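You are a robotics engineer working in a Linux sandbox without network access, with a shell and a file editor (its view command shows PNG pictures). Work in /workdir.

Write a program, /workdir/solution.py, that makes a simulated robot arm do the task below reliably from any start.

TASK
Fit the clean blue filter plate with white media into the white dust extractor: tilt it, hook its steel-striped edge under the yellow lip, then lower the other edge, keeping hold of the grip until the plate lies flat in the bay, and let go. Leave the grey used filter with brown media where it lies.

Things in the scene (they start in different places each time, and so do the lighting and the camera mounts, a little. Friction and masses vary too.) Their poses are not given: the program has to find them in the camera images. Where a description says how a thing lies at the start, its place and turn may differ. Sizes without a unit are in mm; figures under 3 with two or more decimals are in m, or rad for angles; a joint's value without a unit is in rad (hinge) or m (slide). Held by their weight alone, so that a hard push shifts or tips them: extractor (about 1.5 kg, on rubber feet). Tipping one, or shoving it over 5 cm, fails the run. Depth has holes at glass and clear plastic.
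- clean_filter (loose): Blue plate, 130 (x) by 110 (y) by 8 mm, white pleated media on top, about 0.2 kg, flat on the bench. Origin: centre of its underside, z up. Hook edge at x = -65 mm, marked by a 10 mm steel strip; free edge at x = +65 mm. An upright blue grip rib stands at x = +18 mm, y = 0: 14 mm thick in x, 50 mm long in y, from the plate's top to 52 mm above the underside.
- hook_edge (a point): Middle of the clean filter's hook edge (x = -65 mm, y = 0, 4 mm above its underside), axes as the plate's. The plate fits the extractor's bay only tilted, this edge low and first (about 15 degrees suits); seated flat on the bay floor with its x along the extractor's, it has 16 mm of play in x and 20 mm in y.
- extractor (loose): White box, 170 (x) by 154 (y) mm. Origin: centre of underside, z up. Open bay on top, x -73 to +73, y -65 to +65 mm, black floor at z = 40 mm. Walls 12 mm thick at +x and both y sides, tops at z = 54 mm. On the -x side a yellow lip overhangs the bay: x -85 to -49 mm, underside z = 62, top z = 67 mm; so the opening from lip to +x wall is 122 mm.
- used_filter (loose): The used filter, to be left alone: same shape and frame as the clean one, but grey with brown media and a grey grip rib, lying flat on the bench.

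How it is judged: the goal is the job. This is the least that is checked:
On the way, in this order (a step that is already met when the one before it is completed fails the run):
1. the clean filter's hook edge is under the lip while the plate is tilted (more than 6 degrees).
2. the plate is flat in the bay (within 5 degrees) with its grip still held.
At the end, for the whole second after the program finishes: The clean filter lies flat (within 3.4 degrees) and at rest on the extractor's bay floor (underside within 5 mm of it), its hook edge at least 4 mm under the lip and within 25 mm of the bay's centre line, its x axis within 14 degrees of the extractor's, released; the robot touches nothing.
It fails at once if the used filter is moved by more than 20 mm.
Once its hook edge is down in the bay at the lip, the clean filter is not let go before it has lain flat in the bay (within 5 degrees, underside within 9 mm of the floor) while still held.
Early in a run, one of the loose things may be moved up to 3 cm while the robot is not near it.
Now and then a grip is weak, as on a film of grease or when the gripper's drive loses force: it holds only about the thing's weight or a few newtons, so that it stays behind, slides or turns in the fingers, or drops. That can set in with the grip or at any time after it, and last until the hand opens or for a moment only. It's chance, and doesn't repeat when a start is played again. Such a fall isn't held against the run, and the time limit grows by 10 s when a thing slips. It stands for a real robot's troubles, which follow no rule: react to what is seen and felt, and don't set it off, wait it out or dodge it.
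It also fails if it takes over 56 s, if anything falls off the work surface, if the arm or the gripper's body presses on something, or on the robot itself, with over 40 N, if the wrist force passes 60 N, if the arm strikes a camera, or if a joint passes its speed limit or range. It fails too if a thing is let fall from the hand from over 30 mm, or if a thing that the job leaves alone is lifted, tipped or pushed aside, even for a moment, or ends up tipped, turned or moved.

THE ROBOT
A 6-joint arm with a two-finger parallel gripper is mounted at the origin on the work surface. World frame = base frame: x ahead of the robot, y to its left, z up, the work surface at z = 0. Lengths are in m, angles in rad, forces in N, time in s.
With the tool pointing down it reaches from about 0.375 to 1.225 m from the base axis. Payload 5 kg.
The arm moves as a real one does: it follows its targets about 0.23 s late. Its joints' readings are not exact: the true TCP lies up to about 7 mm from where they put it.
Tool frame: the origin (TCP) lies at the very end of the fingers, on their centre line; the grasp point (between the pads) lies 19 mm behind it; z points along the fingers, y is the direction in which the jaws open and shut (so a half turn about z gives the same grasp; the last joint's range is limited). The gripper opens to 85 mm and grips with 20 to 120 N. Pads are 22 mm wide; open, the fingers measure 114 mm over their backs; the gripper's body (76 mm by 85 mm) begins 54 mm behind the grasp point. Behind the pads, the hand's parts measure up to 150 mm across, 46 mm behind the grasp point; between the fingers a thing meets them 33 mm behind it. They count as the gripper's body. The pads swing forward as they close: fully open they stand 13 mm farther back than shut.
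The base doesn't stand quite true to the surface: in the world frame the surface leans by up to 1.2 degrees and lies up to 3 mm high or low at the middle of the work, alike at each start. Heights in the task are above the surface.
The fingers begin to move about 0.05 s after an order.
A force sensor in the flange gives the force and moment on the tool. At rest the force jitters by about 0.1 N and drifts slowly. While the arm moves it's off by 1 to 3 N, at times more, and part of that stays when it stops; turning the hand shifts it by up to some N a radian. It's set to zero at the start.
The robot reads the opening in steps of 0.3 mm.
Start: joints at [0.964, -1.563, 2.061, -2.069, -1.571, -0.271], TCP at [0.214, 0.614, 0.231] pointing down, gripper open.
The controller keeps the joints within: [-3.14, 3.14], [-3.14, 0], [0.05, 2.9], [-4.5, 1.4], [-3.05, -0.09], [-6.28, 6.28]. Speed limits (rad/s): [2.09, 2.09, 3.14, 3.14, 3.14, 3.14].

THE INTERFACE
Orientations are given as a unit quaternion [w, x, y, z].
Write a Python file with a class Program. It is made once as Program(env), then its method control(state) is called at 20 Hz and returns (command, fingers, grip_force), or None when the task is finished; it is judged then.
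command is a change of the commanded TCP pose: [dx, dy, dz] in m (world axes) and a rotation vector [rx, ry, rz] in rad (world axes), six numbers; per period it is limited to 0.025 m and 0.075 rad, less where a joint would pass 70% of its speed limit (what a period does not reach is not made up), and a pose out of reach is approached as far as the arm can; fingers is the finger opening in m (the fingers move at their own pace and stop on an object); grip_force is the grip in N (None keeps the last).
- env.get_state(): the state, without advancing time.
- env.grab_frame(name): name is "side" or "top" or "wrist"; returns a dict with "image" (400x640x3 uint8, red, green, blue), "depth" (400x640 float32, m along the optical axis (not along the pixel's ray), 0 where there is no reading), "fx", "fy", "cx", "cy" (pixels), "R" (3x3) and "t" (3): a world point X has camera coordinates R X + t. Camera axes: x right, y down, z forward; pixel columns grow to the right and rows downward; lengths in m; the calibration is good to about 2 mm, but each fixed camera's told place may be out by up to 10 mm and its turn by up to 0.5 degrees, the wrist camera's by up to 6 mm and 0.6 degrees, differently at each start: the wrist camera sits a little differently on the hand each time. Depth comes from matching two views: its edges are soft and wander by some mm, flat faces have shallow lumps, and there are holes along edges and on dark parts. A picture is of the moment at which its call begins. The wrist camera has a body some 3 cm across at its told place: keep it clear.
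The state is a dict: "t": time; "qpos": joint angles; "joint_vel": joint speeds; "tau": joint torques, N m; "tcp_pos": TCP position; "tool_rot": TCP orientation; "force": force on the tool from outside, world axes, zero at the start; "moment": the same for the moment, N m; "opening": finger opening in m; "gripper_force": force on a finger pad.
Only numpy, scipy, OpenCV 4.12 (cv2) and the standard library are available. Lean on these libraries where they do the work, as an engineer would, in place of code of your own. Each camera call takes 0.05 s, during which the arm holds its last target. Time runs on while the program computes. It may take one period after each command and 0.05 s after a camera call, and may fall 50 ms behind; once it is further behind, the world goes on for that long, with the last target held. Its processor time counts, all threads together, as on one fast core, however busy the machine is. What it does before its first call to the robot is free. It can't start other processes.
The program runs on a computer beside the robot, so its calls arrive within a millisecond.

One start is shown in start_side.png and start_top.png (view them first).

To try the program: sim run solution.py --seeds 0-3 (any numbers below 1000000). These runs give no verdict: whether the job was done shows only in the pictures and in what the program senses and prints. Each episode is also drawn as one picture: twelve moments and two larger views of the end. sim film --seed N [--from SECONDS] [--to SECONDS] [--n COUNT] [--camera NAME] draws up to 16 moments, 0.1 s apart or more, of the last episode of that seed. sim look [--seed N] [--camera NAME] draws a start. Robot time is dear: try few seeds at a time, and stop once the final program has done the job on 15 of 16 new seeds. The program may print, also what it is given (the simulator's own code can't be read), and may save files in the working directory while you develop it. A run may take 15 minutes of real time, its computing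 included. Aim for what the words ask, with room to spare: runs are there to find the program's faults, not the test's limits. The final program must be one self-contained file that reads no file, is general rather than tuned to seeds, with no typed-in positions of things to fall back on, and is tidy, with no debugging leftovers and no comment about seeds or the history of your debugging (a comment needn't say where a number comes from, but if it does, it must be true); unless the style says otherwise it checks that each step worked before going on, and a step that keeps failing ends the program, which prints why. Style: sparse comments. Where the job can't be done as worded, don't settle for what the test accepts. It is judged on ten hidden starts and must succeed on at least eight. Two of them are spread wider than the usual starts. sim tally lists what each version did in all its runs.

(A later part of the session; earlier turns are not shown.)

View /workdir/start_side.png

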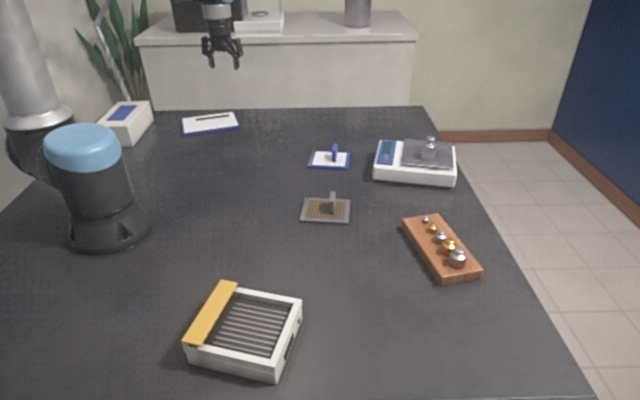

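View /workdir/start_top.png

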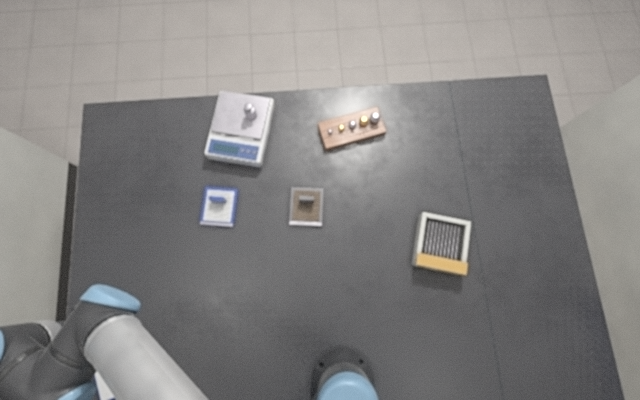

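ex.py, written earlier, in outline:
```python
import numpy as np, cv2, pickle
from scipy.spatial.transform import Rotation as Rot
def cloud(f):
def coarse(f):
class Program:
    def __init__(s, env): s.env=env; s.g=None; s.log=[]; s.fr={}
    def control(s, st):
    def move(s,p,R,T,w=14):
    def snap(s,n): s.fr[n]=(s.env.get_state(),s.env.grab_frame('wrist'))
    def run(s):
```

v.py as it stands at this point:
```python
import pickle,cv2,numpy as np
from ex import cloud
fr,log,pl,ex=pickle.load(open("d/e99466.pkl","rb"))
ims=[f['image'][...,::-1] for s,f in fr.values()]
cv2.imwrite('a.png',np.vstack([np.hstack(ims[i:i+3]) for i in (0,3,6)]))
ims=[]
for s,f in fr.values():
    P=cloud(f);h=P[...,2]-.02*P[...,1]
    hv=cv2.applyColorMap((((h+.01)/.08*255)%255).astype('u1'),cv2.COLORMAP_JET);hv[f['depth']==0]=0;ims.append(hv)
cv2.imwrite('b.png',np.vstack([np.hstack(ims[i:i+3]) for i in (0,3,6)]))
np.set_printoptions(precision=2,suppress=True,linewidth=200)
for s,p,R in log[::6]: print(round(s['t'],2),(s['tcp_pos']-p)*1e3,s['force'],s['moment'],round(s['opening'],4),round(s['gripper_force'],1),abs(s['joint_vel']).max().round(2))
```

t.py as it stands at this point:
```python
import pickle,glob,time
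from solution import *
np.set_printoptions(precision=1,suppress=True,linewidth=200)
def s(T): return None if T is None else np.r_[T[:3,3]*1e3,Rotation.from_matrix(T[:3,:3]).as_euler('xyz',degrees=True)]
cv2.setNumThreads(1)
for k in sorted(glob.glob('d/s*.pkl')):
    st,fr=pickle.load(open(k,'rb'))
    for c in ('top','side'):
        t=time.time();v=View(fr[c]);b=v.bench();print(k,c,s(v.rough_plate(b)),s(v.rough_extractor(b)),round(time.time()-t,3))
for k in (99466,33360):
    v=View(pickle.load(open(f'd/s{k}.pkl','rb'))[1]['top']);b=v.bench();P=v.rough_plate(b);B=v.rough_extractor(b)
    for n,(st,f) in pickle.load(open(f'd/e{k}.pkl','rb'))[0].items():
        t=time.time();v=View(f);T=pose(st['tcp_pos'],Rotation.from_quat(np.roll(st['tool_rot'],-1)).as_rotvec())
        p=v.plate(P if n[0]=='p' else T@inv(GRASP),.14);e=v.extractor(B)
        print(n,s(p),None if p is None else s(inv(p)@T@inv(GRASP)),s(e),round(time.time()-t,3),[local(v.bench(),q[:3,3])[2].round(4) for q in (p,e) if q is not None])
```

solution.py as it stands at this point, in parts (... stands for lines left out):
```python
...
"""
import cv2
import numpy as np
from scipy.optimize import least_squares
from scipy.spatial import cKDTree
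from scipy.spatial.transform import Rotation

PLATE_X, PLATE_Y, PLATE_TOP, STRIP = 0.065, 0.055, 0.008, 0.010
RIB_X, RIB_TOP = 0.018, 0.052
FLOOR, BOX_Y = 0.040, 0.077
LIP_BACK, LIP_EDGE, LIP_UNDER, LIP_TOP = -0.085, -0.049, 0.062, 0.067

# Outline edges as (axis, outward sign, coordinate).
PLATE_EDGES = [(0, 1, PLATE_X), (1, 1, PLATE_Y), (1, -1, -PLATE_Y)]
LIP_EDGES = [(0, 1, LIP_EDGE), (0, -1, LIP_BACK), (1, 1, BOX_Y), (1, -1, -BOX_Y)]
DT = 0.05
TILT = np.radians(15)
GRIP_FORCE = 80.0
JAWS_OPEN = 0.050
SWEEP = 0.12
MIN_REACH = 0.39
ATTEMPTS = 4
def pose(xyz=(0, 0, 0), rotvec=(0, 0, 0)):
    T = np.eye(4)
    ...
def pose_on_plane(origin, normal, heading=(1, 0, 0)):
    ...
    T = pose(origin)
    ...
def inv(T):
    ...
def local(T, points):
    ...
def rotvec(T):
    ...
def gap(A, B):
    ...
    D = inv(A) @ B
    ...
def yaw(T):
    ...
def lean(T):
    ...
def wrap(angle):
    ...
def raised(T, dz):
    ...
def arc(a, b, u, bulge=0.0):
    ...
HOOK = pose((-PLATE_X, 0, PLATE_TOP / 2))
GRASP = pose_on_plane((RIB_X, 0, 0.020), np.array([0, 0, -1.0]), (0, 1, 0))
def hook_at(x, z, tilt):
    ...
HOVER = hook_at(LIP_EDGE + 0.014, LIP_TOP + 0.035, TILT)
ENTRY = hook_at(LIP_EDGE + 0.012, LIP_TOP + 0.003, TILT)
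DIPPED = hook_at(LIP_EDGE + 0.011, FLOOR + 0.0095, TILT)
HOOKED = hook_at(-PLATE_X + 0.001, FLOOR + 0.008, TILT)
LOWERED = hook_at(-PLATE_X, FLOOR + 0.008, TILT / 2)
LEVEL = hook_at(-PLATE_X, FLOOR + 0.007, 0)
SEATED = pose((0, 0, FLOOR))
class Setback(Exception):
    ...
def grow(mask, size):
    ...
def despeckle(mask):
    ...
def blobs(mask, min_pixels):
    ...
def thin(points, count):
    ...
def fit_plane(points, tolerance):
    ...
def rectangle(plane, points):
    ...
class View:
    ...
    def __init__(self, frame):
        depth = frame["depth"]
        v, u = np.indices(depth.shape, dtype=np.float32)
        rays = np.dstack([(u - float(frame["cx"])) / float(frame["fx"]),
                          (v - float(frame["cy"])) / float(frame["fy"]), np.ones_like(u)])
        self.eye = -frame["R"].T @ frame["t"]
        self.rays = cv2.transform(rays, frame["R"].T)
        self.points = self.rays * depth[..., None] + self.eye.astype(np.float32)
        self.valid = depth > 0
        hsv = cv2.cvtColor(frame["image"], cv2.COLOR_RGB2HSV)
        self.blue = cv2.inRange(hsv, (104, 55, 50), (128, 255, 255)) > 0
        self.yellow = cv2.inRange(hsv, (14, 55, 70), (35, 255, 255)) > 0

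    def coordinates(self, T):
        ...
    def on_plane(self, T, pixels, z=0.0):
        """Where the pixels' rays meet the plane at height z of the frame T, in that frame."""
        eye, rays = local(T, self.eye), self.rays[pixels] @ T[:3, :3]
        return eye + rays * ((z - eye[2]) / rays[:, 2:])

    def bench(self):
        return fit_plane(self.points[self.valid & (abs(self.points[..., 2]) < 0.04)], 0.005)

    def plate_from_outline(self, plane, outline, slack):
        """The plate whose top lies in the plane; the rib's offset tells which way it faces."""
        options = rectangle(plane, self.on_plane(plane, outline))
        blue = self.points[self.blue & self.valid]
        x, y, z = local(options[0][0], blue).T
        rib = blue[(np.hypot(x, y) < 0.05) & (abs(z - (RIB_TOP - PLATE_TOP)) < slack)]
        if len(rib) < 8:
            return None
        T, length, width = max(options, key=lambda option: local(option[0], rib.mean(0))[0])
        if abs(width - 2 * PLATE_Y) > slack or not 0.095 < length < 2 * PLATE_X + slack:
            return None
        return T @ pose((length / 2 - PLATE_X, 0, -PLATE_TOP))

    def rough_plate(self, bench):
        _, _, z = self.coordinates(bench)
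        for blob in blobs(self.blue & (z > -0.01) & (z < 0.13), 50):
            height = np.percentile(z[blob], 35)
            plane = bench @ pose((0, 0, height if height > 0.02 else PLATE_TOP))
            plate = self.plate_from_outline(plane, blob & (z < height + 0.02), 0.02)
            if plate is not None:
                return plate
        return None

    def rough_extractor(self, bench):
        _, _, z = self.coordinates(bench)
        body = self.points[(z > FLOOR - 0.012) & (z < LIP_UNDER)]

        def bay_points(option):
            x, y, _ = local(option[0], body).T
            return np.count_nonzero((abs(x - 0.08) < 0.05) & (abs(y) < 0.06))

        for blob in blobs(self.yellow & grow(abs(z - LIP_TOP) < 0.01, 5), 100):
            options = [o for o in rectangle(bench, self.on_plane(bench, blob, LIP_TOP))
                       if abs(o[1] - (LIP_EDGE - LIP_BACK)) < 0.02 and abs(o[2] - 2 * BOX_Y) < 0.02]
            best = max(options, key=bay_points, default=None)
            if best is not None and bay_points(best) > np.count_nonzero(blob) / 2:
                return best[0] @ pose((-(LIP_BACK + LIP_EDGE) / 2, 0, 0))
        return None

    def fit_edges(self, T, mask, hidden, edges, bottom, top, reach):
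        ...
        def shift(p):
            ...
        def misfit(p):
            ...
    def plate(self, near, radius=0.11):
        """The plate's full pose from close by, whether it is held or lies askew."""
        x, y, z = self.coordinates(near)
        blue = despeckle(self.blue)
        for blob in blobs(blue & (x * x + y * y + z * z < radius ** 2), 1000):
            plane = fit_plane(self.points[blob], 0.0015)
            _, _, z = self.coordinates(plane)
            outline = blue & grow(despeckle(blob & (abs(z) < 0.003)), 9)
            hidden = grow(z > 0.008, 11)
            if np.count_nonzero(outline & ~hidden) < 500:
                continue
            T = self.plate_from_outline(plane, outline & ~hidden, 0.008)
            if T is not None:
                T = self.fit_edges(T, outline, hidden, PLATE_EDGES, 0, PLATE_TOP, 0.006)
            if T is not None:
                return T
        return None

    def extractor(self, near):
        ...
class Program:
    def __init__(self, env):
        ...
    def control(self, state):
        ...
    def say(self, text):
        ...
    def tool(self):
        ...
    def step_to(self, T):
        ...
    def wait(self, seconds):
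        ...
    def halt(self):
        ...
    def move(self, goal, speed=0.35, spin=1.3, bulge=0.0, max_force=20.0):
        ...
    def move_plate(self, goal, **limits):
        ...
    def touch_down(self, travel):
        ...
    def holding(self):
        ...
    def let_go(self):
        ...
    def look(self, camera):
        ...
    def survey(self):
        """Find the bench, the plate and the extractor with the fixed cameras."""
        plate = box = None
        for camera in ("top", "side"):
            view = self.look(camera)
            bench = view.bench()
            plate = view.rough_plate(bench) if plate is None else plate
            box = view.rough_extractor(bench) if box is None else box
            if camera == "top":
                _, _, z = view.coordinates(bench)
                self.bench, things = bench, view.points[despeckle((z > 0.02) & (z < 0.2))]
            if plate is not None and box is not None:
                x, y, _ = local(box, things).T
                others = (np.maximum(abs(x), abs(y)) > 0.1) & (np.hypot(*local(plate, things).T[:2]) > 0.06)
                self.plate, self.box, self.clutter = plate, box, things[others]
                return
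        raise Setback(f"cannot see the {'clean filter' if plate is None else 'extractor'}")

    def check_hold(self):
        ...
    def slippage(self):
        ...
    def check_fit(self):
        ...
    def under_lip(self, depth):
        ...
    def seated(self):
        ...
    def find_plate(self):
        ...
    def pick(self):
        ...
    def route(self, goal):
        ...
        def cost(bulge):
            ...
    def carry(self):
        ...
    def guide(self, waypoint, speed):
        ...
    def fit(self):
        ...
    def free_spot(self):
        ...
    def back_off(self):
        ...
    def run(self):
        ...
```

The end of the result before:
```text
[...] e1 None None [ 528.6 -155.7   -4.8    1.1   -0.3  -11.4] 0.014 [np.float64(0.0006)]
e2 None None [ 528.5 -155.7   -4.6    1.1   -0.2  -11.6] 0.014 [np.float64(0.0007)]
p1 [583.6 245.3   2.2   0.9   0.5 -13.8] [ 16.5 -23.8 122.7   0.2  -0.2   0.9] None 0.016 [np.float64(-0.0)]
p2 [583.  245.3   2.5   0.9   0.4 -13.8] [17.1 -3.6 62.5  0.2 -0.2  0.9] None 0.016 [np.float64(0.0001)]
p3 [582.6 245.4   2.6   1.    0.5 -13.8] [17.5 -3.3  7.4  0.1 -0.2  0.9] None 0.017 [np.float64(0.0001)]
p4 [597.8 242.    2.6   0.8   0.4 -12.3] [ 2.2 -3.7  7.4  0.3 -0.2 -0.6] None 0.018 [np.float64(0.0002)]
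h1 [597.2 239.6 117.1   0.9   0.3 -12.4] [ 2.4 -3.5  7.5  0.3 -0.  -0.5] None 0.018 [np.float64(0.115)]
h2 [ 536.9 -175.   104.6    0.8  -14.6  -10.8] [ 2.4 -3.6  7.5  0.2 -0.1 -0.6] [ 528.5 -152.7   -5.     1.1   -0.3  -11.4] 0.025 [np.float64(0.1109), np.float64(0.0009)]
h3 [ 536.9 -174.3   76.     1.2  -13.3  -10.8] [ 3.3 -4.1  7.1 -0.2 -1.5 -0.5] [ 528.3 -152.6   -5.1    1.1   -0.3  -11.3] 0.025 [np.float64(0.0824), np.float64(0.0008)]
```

```bash
cd /workdir; cat > v.py <<'E'
import pickle,glob
from solution import *
rows=[]
for c in ('top','side'):
  r1=[];r2=[];r3=[]
  for k in sorted(glob.glob('d/s*.pkl')):
    st,fr=pickle.load(open(k,'rb'))
    import ex; pl,_=ex.coarse(fr['top']); f=fr[c]; q=f['R']@[pl[0],pl[1],.02]+f['t'];u=int(q[0]/q[2]*f['fx']+f['cx']);w=int(q[1]/q[2]*f['fx']+f['cy'])
    v=View(f);sl=np.s_[w-38:w+38,u-38:u+38];im=f['image'][sl].astype(int)
    r1.append(f['image'][sl][...,::-1]);r2.append(np.dstack([v.blue[sl]*255]*3));r3.append(cv2.applyColorMap(np.clip((im[...,2]-im[...,:2].max(2))*5,0,255).astype('u1'),cv2.COLORMAP_JET))
  rows+=[np.hstack(r) for r in (r1,r2,r3)]
cv2.imwrite('a.png',cv2.resize(np.vstack(rows).astype('u1'),None,fx=3,fy=3,interpolation=0))
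E
python3 v.py
```

View /workdir/a.png

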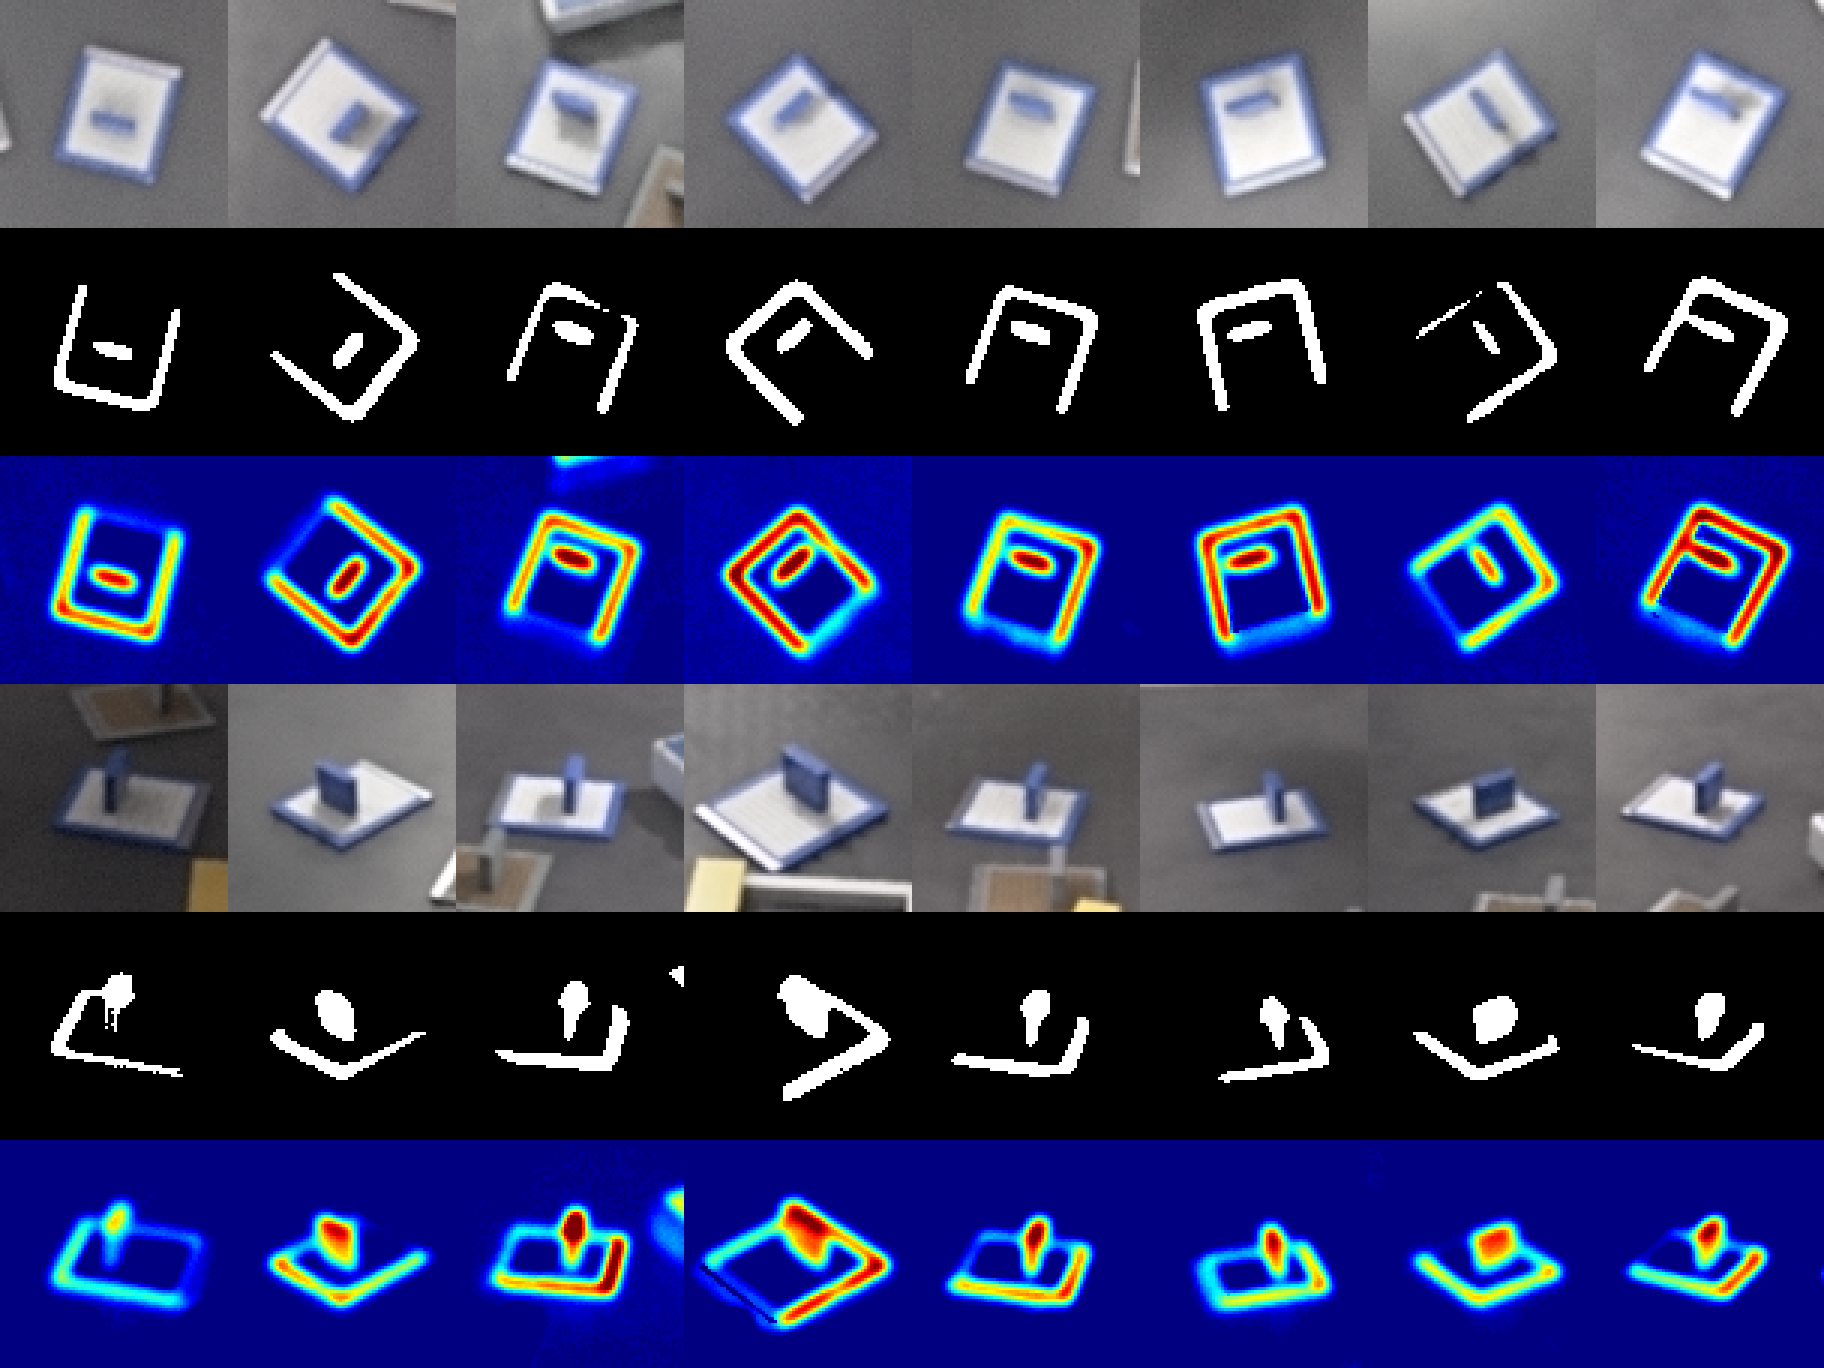

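```bash
cd /workdir; python3 - <<'E'
s=open('solution.py').read()
def rep(a,b):
    global s
    assert s.count(a)==1,a
    s=s.replace(a,b)
rep('''        hsv = cv2.cvtColor(frame["image"], cv2.COLOR_RGB2HSV)
        self.blue = cv2.inRange(hsv, (104, 55, 50), (128, 255, 255)) > 0
        self.yellow = cv2.inRange(hsv, (14, 55, 70), (35, 255, 255)) > 0
''','''        # Most of the scene is grey or white, which gives the colour of the light.
        sample = frame["image"][::8, ::8].reshape(-1, 3) + 1.0
        tint = sample / sample.mean(1, keepdims=True)
        light = np.median(np.vstack([np.ones(3), tint[np.ptp(tint, axis=1) < 0.25]]), axis=0)
        image = cv2.transform(frame["image"], np.diag(1 / light))
        hsv = cv2.cvtColor(image, cv2.COLOR_RGB2HSV)
        self.blue = cv2.inRange(hsv, (102, 45, 40), (128, 255, 255)) > 0
        self.yellow = cv2.inRange(hsv, (14, 45, 60), (36, 255, 255)) > 0
        red, green, blue = cv2.split(image)
        self.blueness = cv2.subtract(blue, cv2.max(red, green))
''')
rep("def plate_from_outline(self, plane, outline, slack)","def plate_from_outline(self, plane, outline, blue, slack)")
rep("self.points[self.blue & self.valid]","self.points[blue & self.valid]")
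rep("outline & ~hidden, 0.008)","outline & ~hidden, blue, 0.008)")
a=s.index("        for blob in blobs(self.blue & (z > -0.01)");b=s.index("    def rough_extractor")
s=s[:a]+'''        for level in (18, 10, 28, 6):
            blue = (self.blueness > level) & (z > -0.01) & (z < 0.13)
            for blob in blobs(blue, 50):
                height = np.percentile(z[blob], 30)
                plane = bench @ pose((0, 0, height if height > 0.02 else PLATE_TOP))
                plate = self.plate_from_outline(plane, blob & ~grow(z > height + 0.025, 7), blue, 0.02)
                if plate is not None:
                    return plate
        return None

'''+s[b:]
rep('''        options = rectangle(plane, self.on_plane(plane, outline))
''','''        if np.count_nonzero(outline) < 30:
            return None
        options = rectangle(plane, self.on_plane(plane, outline))
''')
rep('''            if np.count_nonzero(outline & ~hidden) < 500:
                continue
''','')
rep("PLATE_X, PLATE_Y, PLATE_TOP, STRIP = 0.065, 0.055, 0.008, 0.010","PLATE_X, PLATE_Y, PLATE_TOP = 0.065, 0.055, 0.008")
open('solution.py','w').write(s)
E
python3 t.py | cut -c1-150
cat > dbgtail.py <<'E'

import pickle, sys
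np.set_printoptions(precision=1,suppress=True,linewidth=200)
def _s(T): return None if T is None else np.r_[T[:3,3]*1e3,Rotation.from_matrix(T[:3,:3]).as_euler('xyz',degrees=True)]
_P=Program
class Program(_P):
    def __init__(s,env):
        super().__init__(env); s.log=[]; s.frames=[]
    def control(s,st):
        s.log.append(st)
        r=super().control(st)
        if r is None or 55.0<st['t']<55.06:
            k=int(abs(s.frames[0][2]['t'][0])*1e7)%100000
            print('log',k); pickle.dump((s.log,s.frames),open(f'/workdir/d/r{k}.pkl','wb'))
        return r
    def look(s,c):
        s.state=s.env.get_state(); f=s.env.grab_frame(c); s.frames.append((c,s.state,f,s.plate,s.box,s.in_hand)); return View(f)
    def survey(s):
        super().survey(); s.say(f"survey {_s(s.plate)} {_s(s.box)}")
    def check_hold(s):
        v=super().check_hold()
        n=sys._getframe(1).f_code.co_name
        if n!='check_fit': s.say(f"{n} grip {_s(inv(s.in_hand)@inv(GRASP))} F {s.state['force']} g {s.state['gripper_force']:.0f}")
        return v
    def check_fit(s):
        b=s.box; r=super().check_fit()
        s.say(f"hook {_s(r@HOOK)} box {'UNSEEN' if b is s.box else _s(inv(b)@s.box)[[0,1,2,5]]} slip {np.array(s.slippage())*[1e3,57.3]} F {s.state['force']} g {s.state['gripper_force']:.0f}"); return r
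    def seated(s):
        r=super().seated(); s.say(f"seated {r} {_s(inv(s.box)@s.plate)}"); return r
    def route(s,g):
        r=super().route(g); s.say(f"route {np.array(r)*1e3}"); return r
E
cat solution.py dbgtail.py > dbg.py; sim run dbg.py --seeds 0-3
```

```text
d/s12365.pkl top [521.1  93.6   1.4  -0.9  -0.  167.3] [ 658.1 -156.6   -1.9    0.9   -0.1   -4.9] 0.026
d/s12365.pkl side None [ 663.6 -151.9   -0.6    1.    -0.3   -5.3] 0.031
d/s14981.pkl top [ 391.9  234.2   10.9   -0.6    1.  -133.1] [ 625.1 -190.8    3.2    1.2    0.1  -19.6] 0.016
d/s14981.pkl side [ 391.6  242.7    2.7   -0.5    1.2 -131.8] None 0.016
d/s33360.pkl top [595.2 237.7   2.1   1.1  -0.2 -13.9] [ 508.6 -164.7   -6.1    1.1   -0.3   -8.3] 0.015
d/s33360.pkl side None [ 502.2 -170.    -3.1    1.1    0.2  -10.7] 0.03
d/s34584.pkl top [551.  -15.8  -5.5   0.9  -0.7  37.4] [ 542.4 -242.2   -9.9    1.1    0.2   -9.1] 0.014
d/s34584.pkl side [548.3 -17.1   3.9   0.9  -0.9  37.1] [ 544.9 -242.1   -1.2    1.3   -0.    -6.1] 0.015
d/s41894.pkl top [522.7 262.5  -5.4   1.2   0.3 -14.1] [634.5 -91.4 -13.2   1.2   0.4 -17.9] 0.013
d/s41894.pkl side [529.1 247.3   7.9   0.7  -1.   64.7] [ 633.7 -108.7    0.     1.1    0.6  -18.9] 0.016
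d/s44505.pkl top [432.2 428.5   4.1   1.4  -0.3  14.6] [456.7 -98.7  -9.5   1.4  -0.4  17.3] 0.014
d/s44505.pkl side [443.9 408.   -0.4   1.   -0.1  14.9] [ 468.3 -110.5   -9.3    1.    -0.2   19.2] 0.015
d/s69866.pkl top [427.7 343.5  15.7   0.5   0.6 -52.8] [ 410.3 -201.5    8.3    0.8   -0.1    5.2] 0.013
d/s69866.pkl side [437.9 346.8  -4.3   0.5   0.4 -52.7] [ 417.2 -200.9   -9.8    0.6   -0.2    4.8] 0.015
d/s99466.pkl top [566.  389.5   9.5   1.1   0.6 -27.1] [ 489.7 -177.8   -2.5    1.1    0.4  -19.6] 0.014
d/s99466.pkl side None [ 480.2 -185.1   -4.2    1.1    0.8  -19.9] 0.036
e1 None None [ 482.5 -175.6   -4.6    1.1    0.4  -19.9] 0.021 [np.float64(0.0009)]
e2 None None [ 482.6 -177.    -4.4    1.1    0.4  -20. ] 0.017 [np.float64(0.001)]
p1 [556.5 407.2   5.8   0.9   1.4 -27.3] [ 15.9 -28.1 122.6   0.1  -0.9   0.3] None 0.019 [np.float64(0.0001)]
p2 [556.4 406.8   6.    0.9   1.4 -27.3] [16.8 -7.6 62.4  0.1 -0.8  0.4] None 0.019 [np.float64(0.0001)]
p3 [556.4 406.6   6.2   0.9   1.4 -27.3] [17.5 -7.3  7.2  0.1 -0.9  0.3] None 0.021 [np.float64(0.0001)]
p4 [573.5 398.5   5.8   0.8   1.3 -26.3] [-1.4 -7.8  7.3  0.2 -0.8 -0.7] None 0.021 [np.float64(0.0001)]
h1 [572.6 396.1 120.3   0.9   1.1 -26.5] [-0.9 -7.6  7.4  0.2 -0.6 -0.5] None 0.021 [np.float64(0.115)]
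h2 [ 520.3 -186.9  105.2    0.8  -13.9  -19.5] [-0.8 -7.6  7.4  0.1 -0.6 -0.6] [ 482.4 -175.5   -3.8    1.1    0.4  -20. ] 0.026 [np.float64(0.1105), 
h3 [ 520.3 -186.2   75.2    0.8  -13.9  -19.8] [-0.7 -7.7  7.3  0.2 -0.6 -0.3] [ 482.8 -175.3   -3.7    1.1    0.4  -20. ] 0.026 [np.float64(0.0804), 
e1 None None [ 528.4 -156.    -4.8    1.1   -0.3  -11.4] 0.022 [np.float64(0.0006)]
e2 None None [ 528.4 -155.7   -4.7    1.1   -0.2  -11.6] 0.02 [np.float64(0.0007)]
p1 [583.9 245.2   2.2   1.    0.5 -13.9] [ 16.1 -23.7 122.7   0.1  -0.2   1. ] None 0.02 [np.float64(-0.0)]
p2 [583.2 245.4   2.5   0.8   0.5 -14. ] [16.7 -3.7 62.4  0.3 -0.2  1.1] None 0.018 [np.float64(0.0001)]
p3 [582.9 245.4   2.7   0.8   0.5 -13.9] [17.3 -3.4  7.3  0.3 -0.2  0.9] None 0.025 [np.float64(0.0001)]
p4 [597.9 241.9   2.6   0.8   0.4 -12.5] [ 2.  -3.6  7.4  0.3 -0.2 -0.4] None 0.021 [np.float64(0.0002)]
h1 [597.2 239.7 117.2   0.8   0.3 -12.4] [ 2.4 -3.6  7.5  0.3 -0.  -0.6] None 0.022 [np.float64(0.1151)]
h2 [ 537.  -174.9  104.6    0.7  -14.7  -10.7] [ 2.3 -3.7  7.5  0.3 -0.  -0.7] [ 528.4 -152.8   -5.     1.1   -0.3  -11.5] 0.031 [np.float64(0.1109), 
h3 [ 536.9 -174.2   76.     1.2  -13.3  -10.8] [ 3.3 -4.2  7.1 -0.2 -1.5 -0.6] [ 528.2 -152.6   -5.1    1.1   -0.3  -11.4] 0.036 [np.float64(0.0824), 
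seed 0: stopped at 23.30 s: the arm struck a camera (23.3 s)
  peaks (forces smoothed over 0.04 s; joint_speed as a share of its limit): {'wrist_N': 7.59, 'joint_speed': 0.51}
  printed:
      0.7 s: survey [566.1 389.6   9.3   1.1   0.6 -27.1] [ 488.8 -179.1   -2.5    1.1    0.4  -19.6]
      6.0 s: pick grip [-1.7  0.3 -0.   0.1 -0.2 -0.3] F [0.1 0.2 3.7] g 79
      6.0 s: route [-200.  1151.6]
      7.6 s: the plate slipped out of the fingers
     12.4 s: pick grip [-1.8  0.1 -0.1  0.2 -0.2 -0.3] F [0.2 0.2 4.6] g 79
     12.4 s: route [-200.  1151.6]
     22.6 s: carry grip [-0.8  0.1 -0.2  0.2 -0.3 -0.1] F [ 0.9  0.2 -1.7] g 78
seed 1: stopped at 16.50 s: the arm struck a camera (16.5 s)
  peaks (forces smoothed over 0.04 s; joint_speed as a share of its limit): {'wrist_N': 9.11, 'joint_speed': 0.51}
  printed:
      0.7 s: survey [432.2 428.4   4.2   1.5  -0.3  14.6] [456.5 -95.7  -9.4   1.4  -0.3  18. ]
      5.3 s: pick grip [ 4.   0.5  0.2 -0.  -0.  -0.1] F [1.5 2.5 4.8] g 79
      5.3 s: route [-160.  1177.6]
     15.6 s: carry grip [ 4.9  0.1  0.2 -0.1 -0.1 -0.3] F [ 1.5  2.  -2.3] g 78
seed 2: stopped at 12.40 s: the arm struck a camera (12.4 s)
  peaks (forces smoothed over 0.04 s; joint_speed as a share of its limit): {'wrist_N': 8.92, 'joint_speed': 0.26}
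  printed:
      0.7 s: survey [ 392.6  234.5   10.8   -0.6    1.  -132.9] [ 629.2 -187.6    3.1    1.2    0.1  -16.6]
      6.3 s: pick grip [-0.2 -0.2  0.3  0.   0.1 -0.2] F [-3.7 -0.9  5.5] g 79
      6.3 s: route [-120.  1177.2]
seed 3: ran (17.45 s)
  peaks (forces smoothed over 0.04 s; joint_speed as a share of its limit): {'wrist_N': 8.04, 'joint_speed': 0.5}
  printed:
      0.7 s: survey [427.8 343.6  15.9   0.5   0.6 -52.8] [ 411.2 -203.5    8.6    0.8   -0.1    4.2]
      5.6 s: pick grip [ 0.  -0.  -0.1  0.1 -0.1 -0.2] F [-0.  -0.6  3.5] g 78
      5.7 s: route [-120.  1169.8]
     15.9 s: cannot see the plate in the hand
     16.0 s: cannot see the plate in the hand
     16.1 s: cannot see the plate in the hand
     16.1 s: cannot see the plate in the hand
     16.1 s: giving up after 4 attempts
    log 69866
seed 0 drawn, picture: /workdir/pics/film_14_0.png
seed 1 drawn, picture: /workdir/pics/film_14_1.png
seed 2 drawn, picture: /workdir/pics/film_14_2.png
seed 3 drawn, picture: /workdir/pics/film_14_3.png
4 run
```

```bash
cd /workdir; cat > ed.py <<'E'
s=open('solution.py').read()
def rep(a,b):
    global s
    assert s.count(a)==1,a
    s=s.replace(a,b); open('solution.py','w').write(s)
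def between(a,b,new):
    global s
    i=s.index(a); j=s.index(b,i) if b else len(s)
    s=s[:i]+new+s[j:]; open('solution.py','w').write(s)
E
python3 - <<'E'
from ed import *
rep("""                self.bench, things = bench, view.points[despeckle((z > 0.02) & (z < 0.2))]
""","""                standing = (z > 0.02) & ~grow(z > 0.16, 15)
                self.bench, things = bench, view.points[standing & despeckle(standing)]
""")
E
cat solution.py dbgtail.py > dbg.py; sim run dbg.py --seeds 0-3
```

```text
seed 0: ran (15.4 s)
  peaks (forces smoothed over 0.04 s; joint_speed as a share of its limit): {'wrist_N': 7.19, 'joint_speed': 0.32}
  printed:
      0.7 s: survey [566.1 389.6   9.3   1.1   0.6 -27.1] [ 488.8 -179.1   -2.5    1.1    0.4  -19.6]
      6.0 s: pick grip [-1.7  0.3 -0.   0.1 -0.2 -0.3] F [0.1 0.2 3.7] g 79
      6.0 s: route [-200.   67.]
      7.3 s: carry grip [-1.3  0.4 -0.   0.  -0.3 -0.2] F [ 1.2 -0.2 -2.6] g 78
     10.7 s: carry grip [-0.8  0.6  5.9  0.9 -0.5 -0.2] F [ 0.3  0.3 -2. ] g 83
     11.6 s: hook [-37.2  -0.3  70.1   0.  -15.   -0.1] box [0.2 0.2 0.  0.1] slip [6.  0.9] F [ 0.1  0.2 -2. ] g 83
     12.6 s: hook [-38.4   0.8  49.5   0.1 -14.9  -0.1] box [ 0.3 -0.2  0.2 -0.1] slip [6. 1.] F [ 0.8  0.3 -1.8] g 83
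     13.9 s: cannot see the plate in the hand
     13.9 s: cannot see the plate in the hand
     14.0 s: cannot see the plate in the hand
     14.1 s: cannot see the plate in the hand
     14.1 s: giving up after 4 attempts
    log 99466
seed 1: ran (14.3 s)
  peaks (forces smoothed over 0.04 s; joint_speed as a share of its limit): {'wrist_N': 9.11, 'joint_speed': 0.41}
  printed:
      0.7 s: survey [432.2 428.4   4.2   1.5  -0.3  14.6] [456.5 -95.7  -9.4   1.4  -0.3  18. ]
      5.3 s: pick grip [ 4.   0.5  0.2 -0.  -0.  -0.1] F [1.5 2.5 4.8] g 79
      5.3 s: route [-160.   67.]
      6.6 s: carry grip [ 4.4  0.1  0.1 -0.  -0.1 -0.5] F [ 2.5  2.8 -2.8] g 78
      9.6 s: carry grip [ 4.6 -0.1  0.1 -0.1 -0.1 -0.7] F [ 1.   2.8 -1.3] g 78
     10.5 s: hook [-37.7   0.3  69.9   0.1 -15.   -0.3] box [0.5 0.3 0.2 0. ] slip [0.9 0.3] F [ 1.1  2.7 -0.8] g 78
     11.5 s: hook [-38.2   0.4  49.5  -0.1 -15.   -0. ] box [ 0.2 -0.   0.1  0.2] slip [1.1 0.5] F [ 1.2  2.2 -1.1] g 78
     12.8 s: cannot see the plate in the hand
     12.8 s: cannot see the plate in the hand
     12.9 s: cannot see the plate in the hand
     12.9 s: cannot see the plate in the hand
     12.9 s: giving up after 4 attempts
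    log 44505
seed 2: ran (15.6 s)
  peaks (forces smoothed over 0.04 s; joint_speed as a share of its limit): {'wrist_N': 8.92, 'joint_speed': 0.51}
  printed:
      0.7 s: survey [ 392.6  234.5   10.8   -0.6    1.  -132.9] [ 629.2 -187.6    3.1    1.2    0.1  -16.6]
      6.3 s: pick grip [-0.2 -0.2  0.3  0.   0.1 -0.2] F [-3.7 -0.9  5.5] g 79
      6.3 s: route [-140.   67.]
      7.7 s: carry grip [ 0.3  0.2  0.3 -0.   0.2 -0. ] F [-3.3 -0.8 -2.2] g 78
     10.7 s: carry grip [ 0.5 -0.   0.4 -0.1  0.2 -0.2] F [ 0.1  0.2 -1.4] g 78
     11.8 s: hook [-36.6   1.   70.3   0.1 -14.9  -0.2] box [-0.3 -0.8 -0.  -0. ] slip [0.6 0.3] F [ 0.   0.1 -0.8] g 78
     12.8 s: hook [-38.    0.2  49.6  -0.1 -15.    0.2] box [ 0.  -0.2  0.  -0. ] slip [0.3 0.2] F [-0.1 -0.  -1.1] g 78
     14.1 s: cannot see the plate in the hand
     14.2 s: cannot see the plate in the hand
     14.2 s: cannot see the plate in the hand
     14.2 s: cannot see the plate in the hand
     14.2 s: giving up after 4 attempts
    log 14981
seed 3: ran (13.0 s)
  peaks (forces smoothed over 0.04 s; joint_speed as a share of its limit): {'wrist_N': 8.04, 'joint_speed': 0.46}
  printed:
      0.7 s: survey [427.8 343.6  15.9   0.5   0.6 -52.8] [ 411.2 -203.5    8.6    0.8   -0.1    4.2]
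      5.6 s: pick grip [ 0.  -0.  -0.1  0.1 -0.1 -0.2] F [-0.  -0.6  3.5] g 78
      5.7 s: route [-120.   67.]
      7.0 s: carry grip [ 0.4  0.1 -0.1 -0.1 -0.1 -0.4] F [ 0.3 -1.2 -2.8] g 78
      9.9 s: cannot see the plate in the hand
     10.0 s: cannot see the plate in the hand
     10.1 s: cannot see the plate in the hand
     10.1 s: back_off grip [ 0.6  0.  -0.2  0.  -0.2 -0.2] F [-0.2  0.8 -2.5] g 78
     11.7 s: cannot see the plate in the hand
     11.7 s: giving up after 4 attempts
    log 69866
seed 0 drawn, picture: /workdir/pics/film_18_0.png
seed 1 drawn, picture: /workdir/pics/film_18_1.png
seed 2 drawn, picture: /workdir/pics/film_18_2.png
seed 3 drawn, picture: /workdir/pics/film_18_3.png
4 run
```

```bash
cd /workdir; cat > v.py <<'E'
import pickle,glob
from solution import *
np.set_printoptions(precision=3,suppress=True,linewidth=200)
rows=[]
for k,i in ((99466,-1),(14981,-1),(69866,-1),(69866,-5)):
    log,F=pickle.load(open(f'd/r{k}.pkl','rb'));c,st,f,P,B,H=F[i]
    T=pose(st['tcp_pos'],Rotation.from_quat(np.roll(st['tool_rot'],-1)).as_rotvec())
    v=View(f);x,y,z=v.coordinates(T@H);blue=despeckle(v.blue)
    blob=next(blobs(blue&(x*x+y*y+z*z<.11**2),1000));plane=fit_plane(v.points[blob],.0015)
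    _,_,z=v.coordinates(plane);outline = blue & grow(despeckle(blob & (abs(z) < 0.003)), 9);hid=grow(z>.008,11)
    print((inv(T@H)@plane)[:3,2:].T,rectangle(plane,v.on_plane(plane,outline&~hid))[0][1:] if (outline&~hid).any() else 0)
    rows.append(np.hstack([f['image'][...,::-1],np.dstack([blue,outline,hid])*255]))
cv2.imwrite('a.png',np.vstack(rows).astype('u1'))
log,F=pickle.load(open(f'd/r99466.pkl','rb'))
for s in log:
    if 7<s['t']<10.8: print(round(s['t'],2),s['tcp_pos'],s['force'],round(s['opening'],4),round(s['gripper_force'],1))
E
python3 v.py
```

View /workdir/a.png

```text
[[-0.002 -0.001  1.   ]
 [ 0.026  0.036  0.008]] (0.09481723606586456, 0.1116197258234024)
[[0.002 0.001 1.   ]
 [0.025 0.036 0.008]] (0.09151212126016617, 0.11173888295888901)
[[0.    0.001 1.   ]
 [0.009 0.033 0.008]] (0.12854376435279846, 0.10193943977355957)
[[0.001 0.003 1.   ]
 [0.009 0.033 0.008]] (0.12820680439472198, 0.10159215331077576)
7.05 [0.563 0.385 0.122] [ 0.715 -0.509 -1.253] 0.0128 78.2
7.1 [0.563 0.385 0.124] [ 0.645  0.511 -1.504] 0.0128 78.2
7.15 [0.563 0.385 0.125] [ 0.671  0.074 -1.646] 0.0128 78.2
7.2 [0.563 0.385 0.126] [ 0.946  0.506 -2.318] 0.0128 78.2
7.25 [0.563 0.385 0.127] [ 0.969  0.04  -2.97 ] 0.0128 78.2
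7.3 [0.563 0.385 0.127] [ 1.153 -0.158 -2.632] 0.0128 78.2
7.4 [0.563 0.385 0.127] [ 1.054 -0.332 -2.432] 0.0128 78.2
7.45 [0.563 0.385 0.127] [ 1.31  -0.353 -2.59 ] 0.0128 78.2
7.5 [0.563 0.384 0.127] [ 1.341  0.032 -2.409] 0.0128 78.2
7.55 [0.563 0.384 0.127] [ 1.36   0.866 -2.299] 0.0128 78.2
7.6 [0.562 0.382 0.127] [ 1.417  0.874 -2.555] 0.0128 78.2
7.65 [0.562 0.38  0.127] [ 0.951  0.549 -2.136] 0.0128 78.2
7.7 [0.561 0.377 0.127] [ 1.056  1.312 -2.645] 0.0128 78.2
7.75 [0.559 0.372 0.128] [ 0.784  1.077 -1.901] 0.0128 78.2
7.8 [0.558 0.366 0.128] [ 1.397  1.411 -1.939] 0.0128 78.2
7.85 [0.556 0.359 0.128] [ 1.885  1.141 -1.843] 0.0128 78.2
7.9 [0.553 0.351 0.128] [ 1.276  1.981 -1.54 ] 0.0128 78.2
7.95 [0.55  0.341 0.128] [ 0.664  1.439 -1.413] 0.0128 78.2
8.0 [0.547 0.331 0.128] [ 0.417  0.893 -1.899] 0.0128 78.2
8.05 [0.543 0.319 0.128] [ 1.006  1.502 -2.924] 0.0128 78.2
8.1 [0.538 0.307 0.129] [ 1.515  1.037 -1.662] 0.0128 78.2
8.15 [0.533 0.294 0.129] [ 0.274 -0.107 -2.204] 0.0128 78.2
8.2 [0.527 0.28  0.129] [ 0.203  1.192 -1.581] 0.0128 78.2
8.25 [0.521 0.266 0.129] [ 1.404 -0.237 -1.949] 0.0128 78.2
8.3 [0.514 0.251 0.13 ] [ 1.894  0.224 -2.201] 0.0128 78.2
8.35 [0.507 0.235 0.13 ] [ 0.163 -0.936 -1.534] 0.0128 78.2
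8.4 [0.5  0.22 0.13] [ 0.9   -0.066 -1.093] 0.0128 78.0
8.45 [0.492 0.205 0.13 ] [-0.116  0.243 -1.418] 0.0138 23.7
8.5 [0.484 0.189 0.131] [ 0.948  0.658 -1.409] 0.0138 13.3
8.55 [0.476 0.174 0.131] [ 0.985 -0.534 -2.406] 0.0125 82.5
8.6 [0.468 0.159 0.131] [ 1.151 -1.042 -2.721] 0.0125 82.5
8.65 [0.46  0.145 0.131] [ 0.462 -2.23  -3.272] 0.0125 82.5
8.7 [0.453 0.131 0.131] [ 0.289 -0.839 -1.578] 0.0125 82.5
8.75 [0.446 0.117 0.132] [ 1.432  0.339 -1.973] 0.0125 82.5
8.8 [0.44  0.104 0.132] [ 0.908  0.312 -2.67 ] 0.0125 82.5
8.85 [0.434 0.091 0.132] [-0.775  0.432 -3.069] 0.0125 82.5
8.9 [0.43  0.079 0.132] [-0.065 -1.095 -2.661] 0.0125 82.5
8.95 [0.426 0.067 0.132] [-1.76  -1.016 -2.72 ] 0.0125 82.6
9.0 [0.423 0.056 0.132] [-0.679 -0.749 -1.457] 0.0125 82.6
9.05 [0.422 0.045 0.132] [-1.245 -0.621 -2.123] 0.0125 82.6
9.1 [0.421 0.034 0.132] [-0.849  0.057 -2.517] 0.0125 82.6
9.15 [0.422 0.023 0.132] [ 0.164  0.529 -1.814] 0.0125 82.6
9.2 [0.423 0.012 0.132] [-0.212 -0.222 -2.752] 0.0125 82.6
9.25 [0.426 0.002 0.133] [-0.185  0.171 -1.97 ] 0.0125 82.7
9.3 [ 0.429 -0.009  0.133] [-0.635  0.084 -2.821] 0.0125 82.7
9.35 [ 0.433 -0.019  0.133] [ 0.34   0.29  -2.749] 0.0125 82.7
9.4 [ 0.438 -0.03   0.133] [-1.255 -0.1   -1.36 ] 0.0125 82.7
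9.45 [ 0.444 -0.041  0.133] [ 0.135  0.337 -1.524] 0.0125 82.7
9.5 [ 0.45  -0.052  0.134] [-0.721  0.609 -2.241] 0.0125 82.7
9.55 [ 0.456 -0.063  0.134] [ 0.062  0.568 -2.727] 0.0125 82.7
9.6 [ 0.462 -0.073  0.134] [ 1.263 -0.758 -0.99 ] 0.0125 82.7
9.65 [ 0.468 -0.084  0.134] [ 0.675 -0.852 -1.927] 0.0125 82.7
9.7 [ 0.474 -0.095  0.135] [ 0.432  0.456 -2.546] 0.0125 82.7
9.75 [ 0.481 -0.105  0.135] [-0.128 -0.708 -2.324] 0.0125 82.7
9.8 [ 0.487 -0.116  0.135] [ 0.492  0.442 -1.87 ] 0.0125 82.7
9.85 [ 0.492 -0.126  0.135] [ 0.224  0.12  -1.643] 0.0125 82.7
9.9 [ 0.497 -0.135  0.135] [-0.429  0.771 -2.637] 0.0125 82.7
9.95 [ 0.502 -0.144  0.135] [-0.054  0.283 -2.721] 0.0125 82.7
10.0 [ 0.507 -0.152  0.135] [ 0.201  0.75  -3.009] 0.0125 82.7
10.05 [ 0.511 -0.16   0.135] [ 0.189  1.013 -2.546] 0.0125 82.7
10.1 [ 0.514 -0.167  0.135] [ 0.902 -0.177 -1.795] 0.0125 82.7
10.15 [ 0.517 -0.174  0.136] [ 0.5    0.569 -2.689] 0.0125 82.7
10.2 [ 0.52  -0.179  0.136] [-0.306  0.082 -3.082] 0.0125 82.7
10.25 [ 0.522 -0.184  0.136] [-0.657 -0.009 -2.113] 0.0125 82.7
10.3 [ 0.523 -0.187  0.136] [ 0.49  -0.472 -1.803] 0.0125 82.7
10.35 [ 0.525 -0.19   0.136] [ 0.037 -0.847 -2.606] 0.0125 82.7
10.4 [ 0.525 -0.192  0.136] [ 0.05   0.467 -2.332] 0.0125 82.7
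10.45 [ 0.526 -0.193  0.136] [ 0.     0.72  -2.766] 0.0125 82.7
10.5 [ 0.526 -0.194  0.136] [ 0.074  0.526 -2.106] 0.0125 82.7
10.55 [ 0.527 -0.195  0.136] [ 0.019  0.507 -2.218] 0.0125 82.7
10.6 [ 0.527 -0.195  0.136] [ 0.339  0.398 -1.885] 0.0125 82.7
10.65 [ 0.527 -0.195  0.136] [ 0.275  0.303 -1.971] 0.0125 82.7
10.75 [ 0.527 -0.196  0.136] [-0.295  0.496 -2.063] 0.0125 82.7
```

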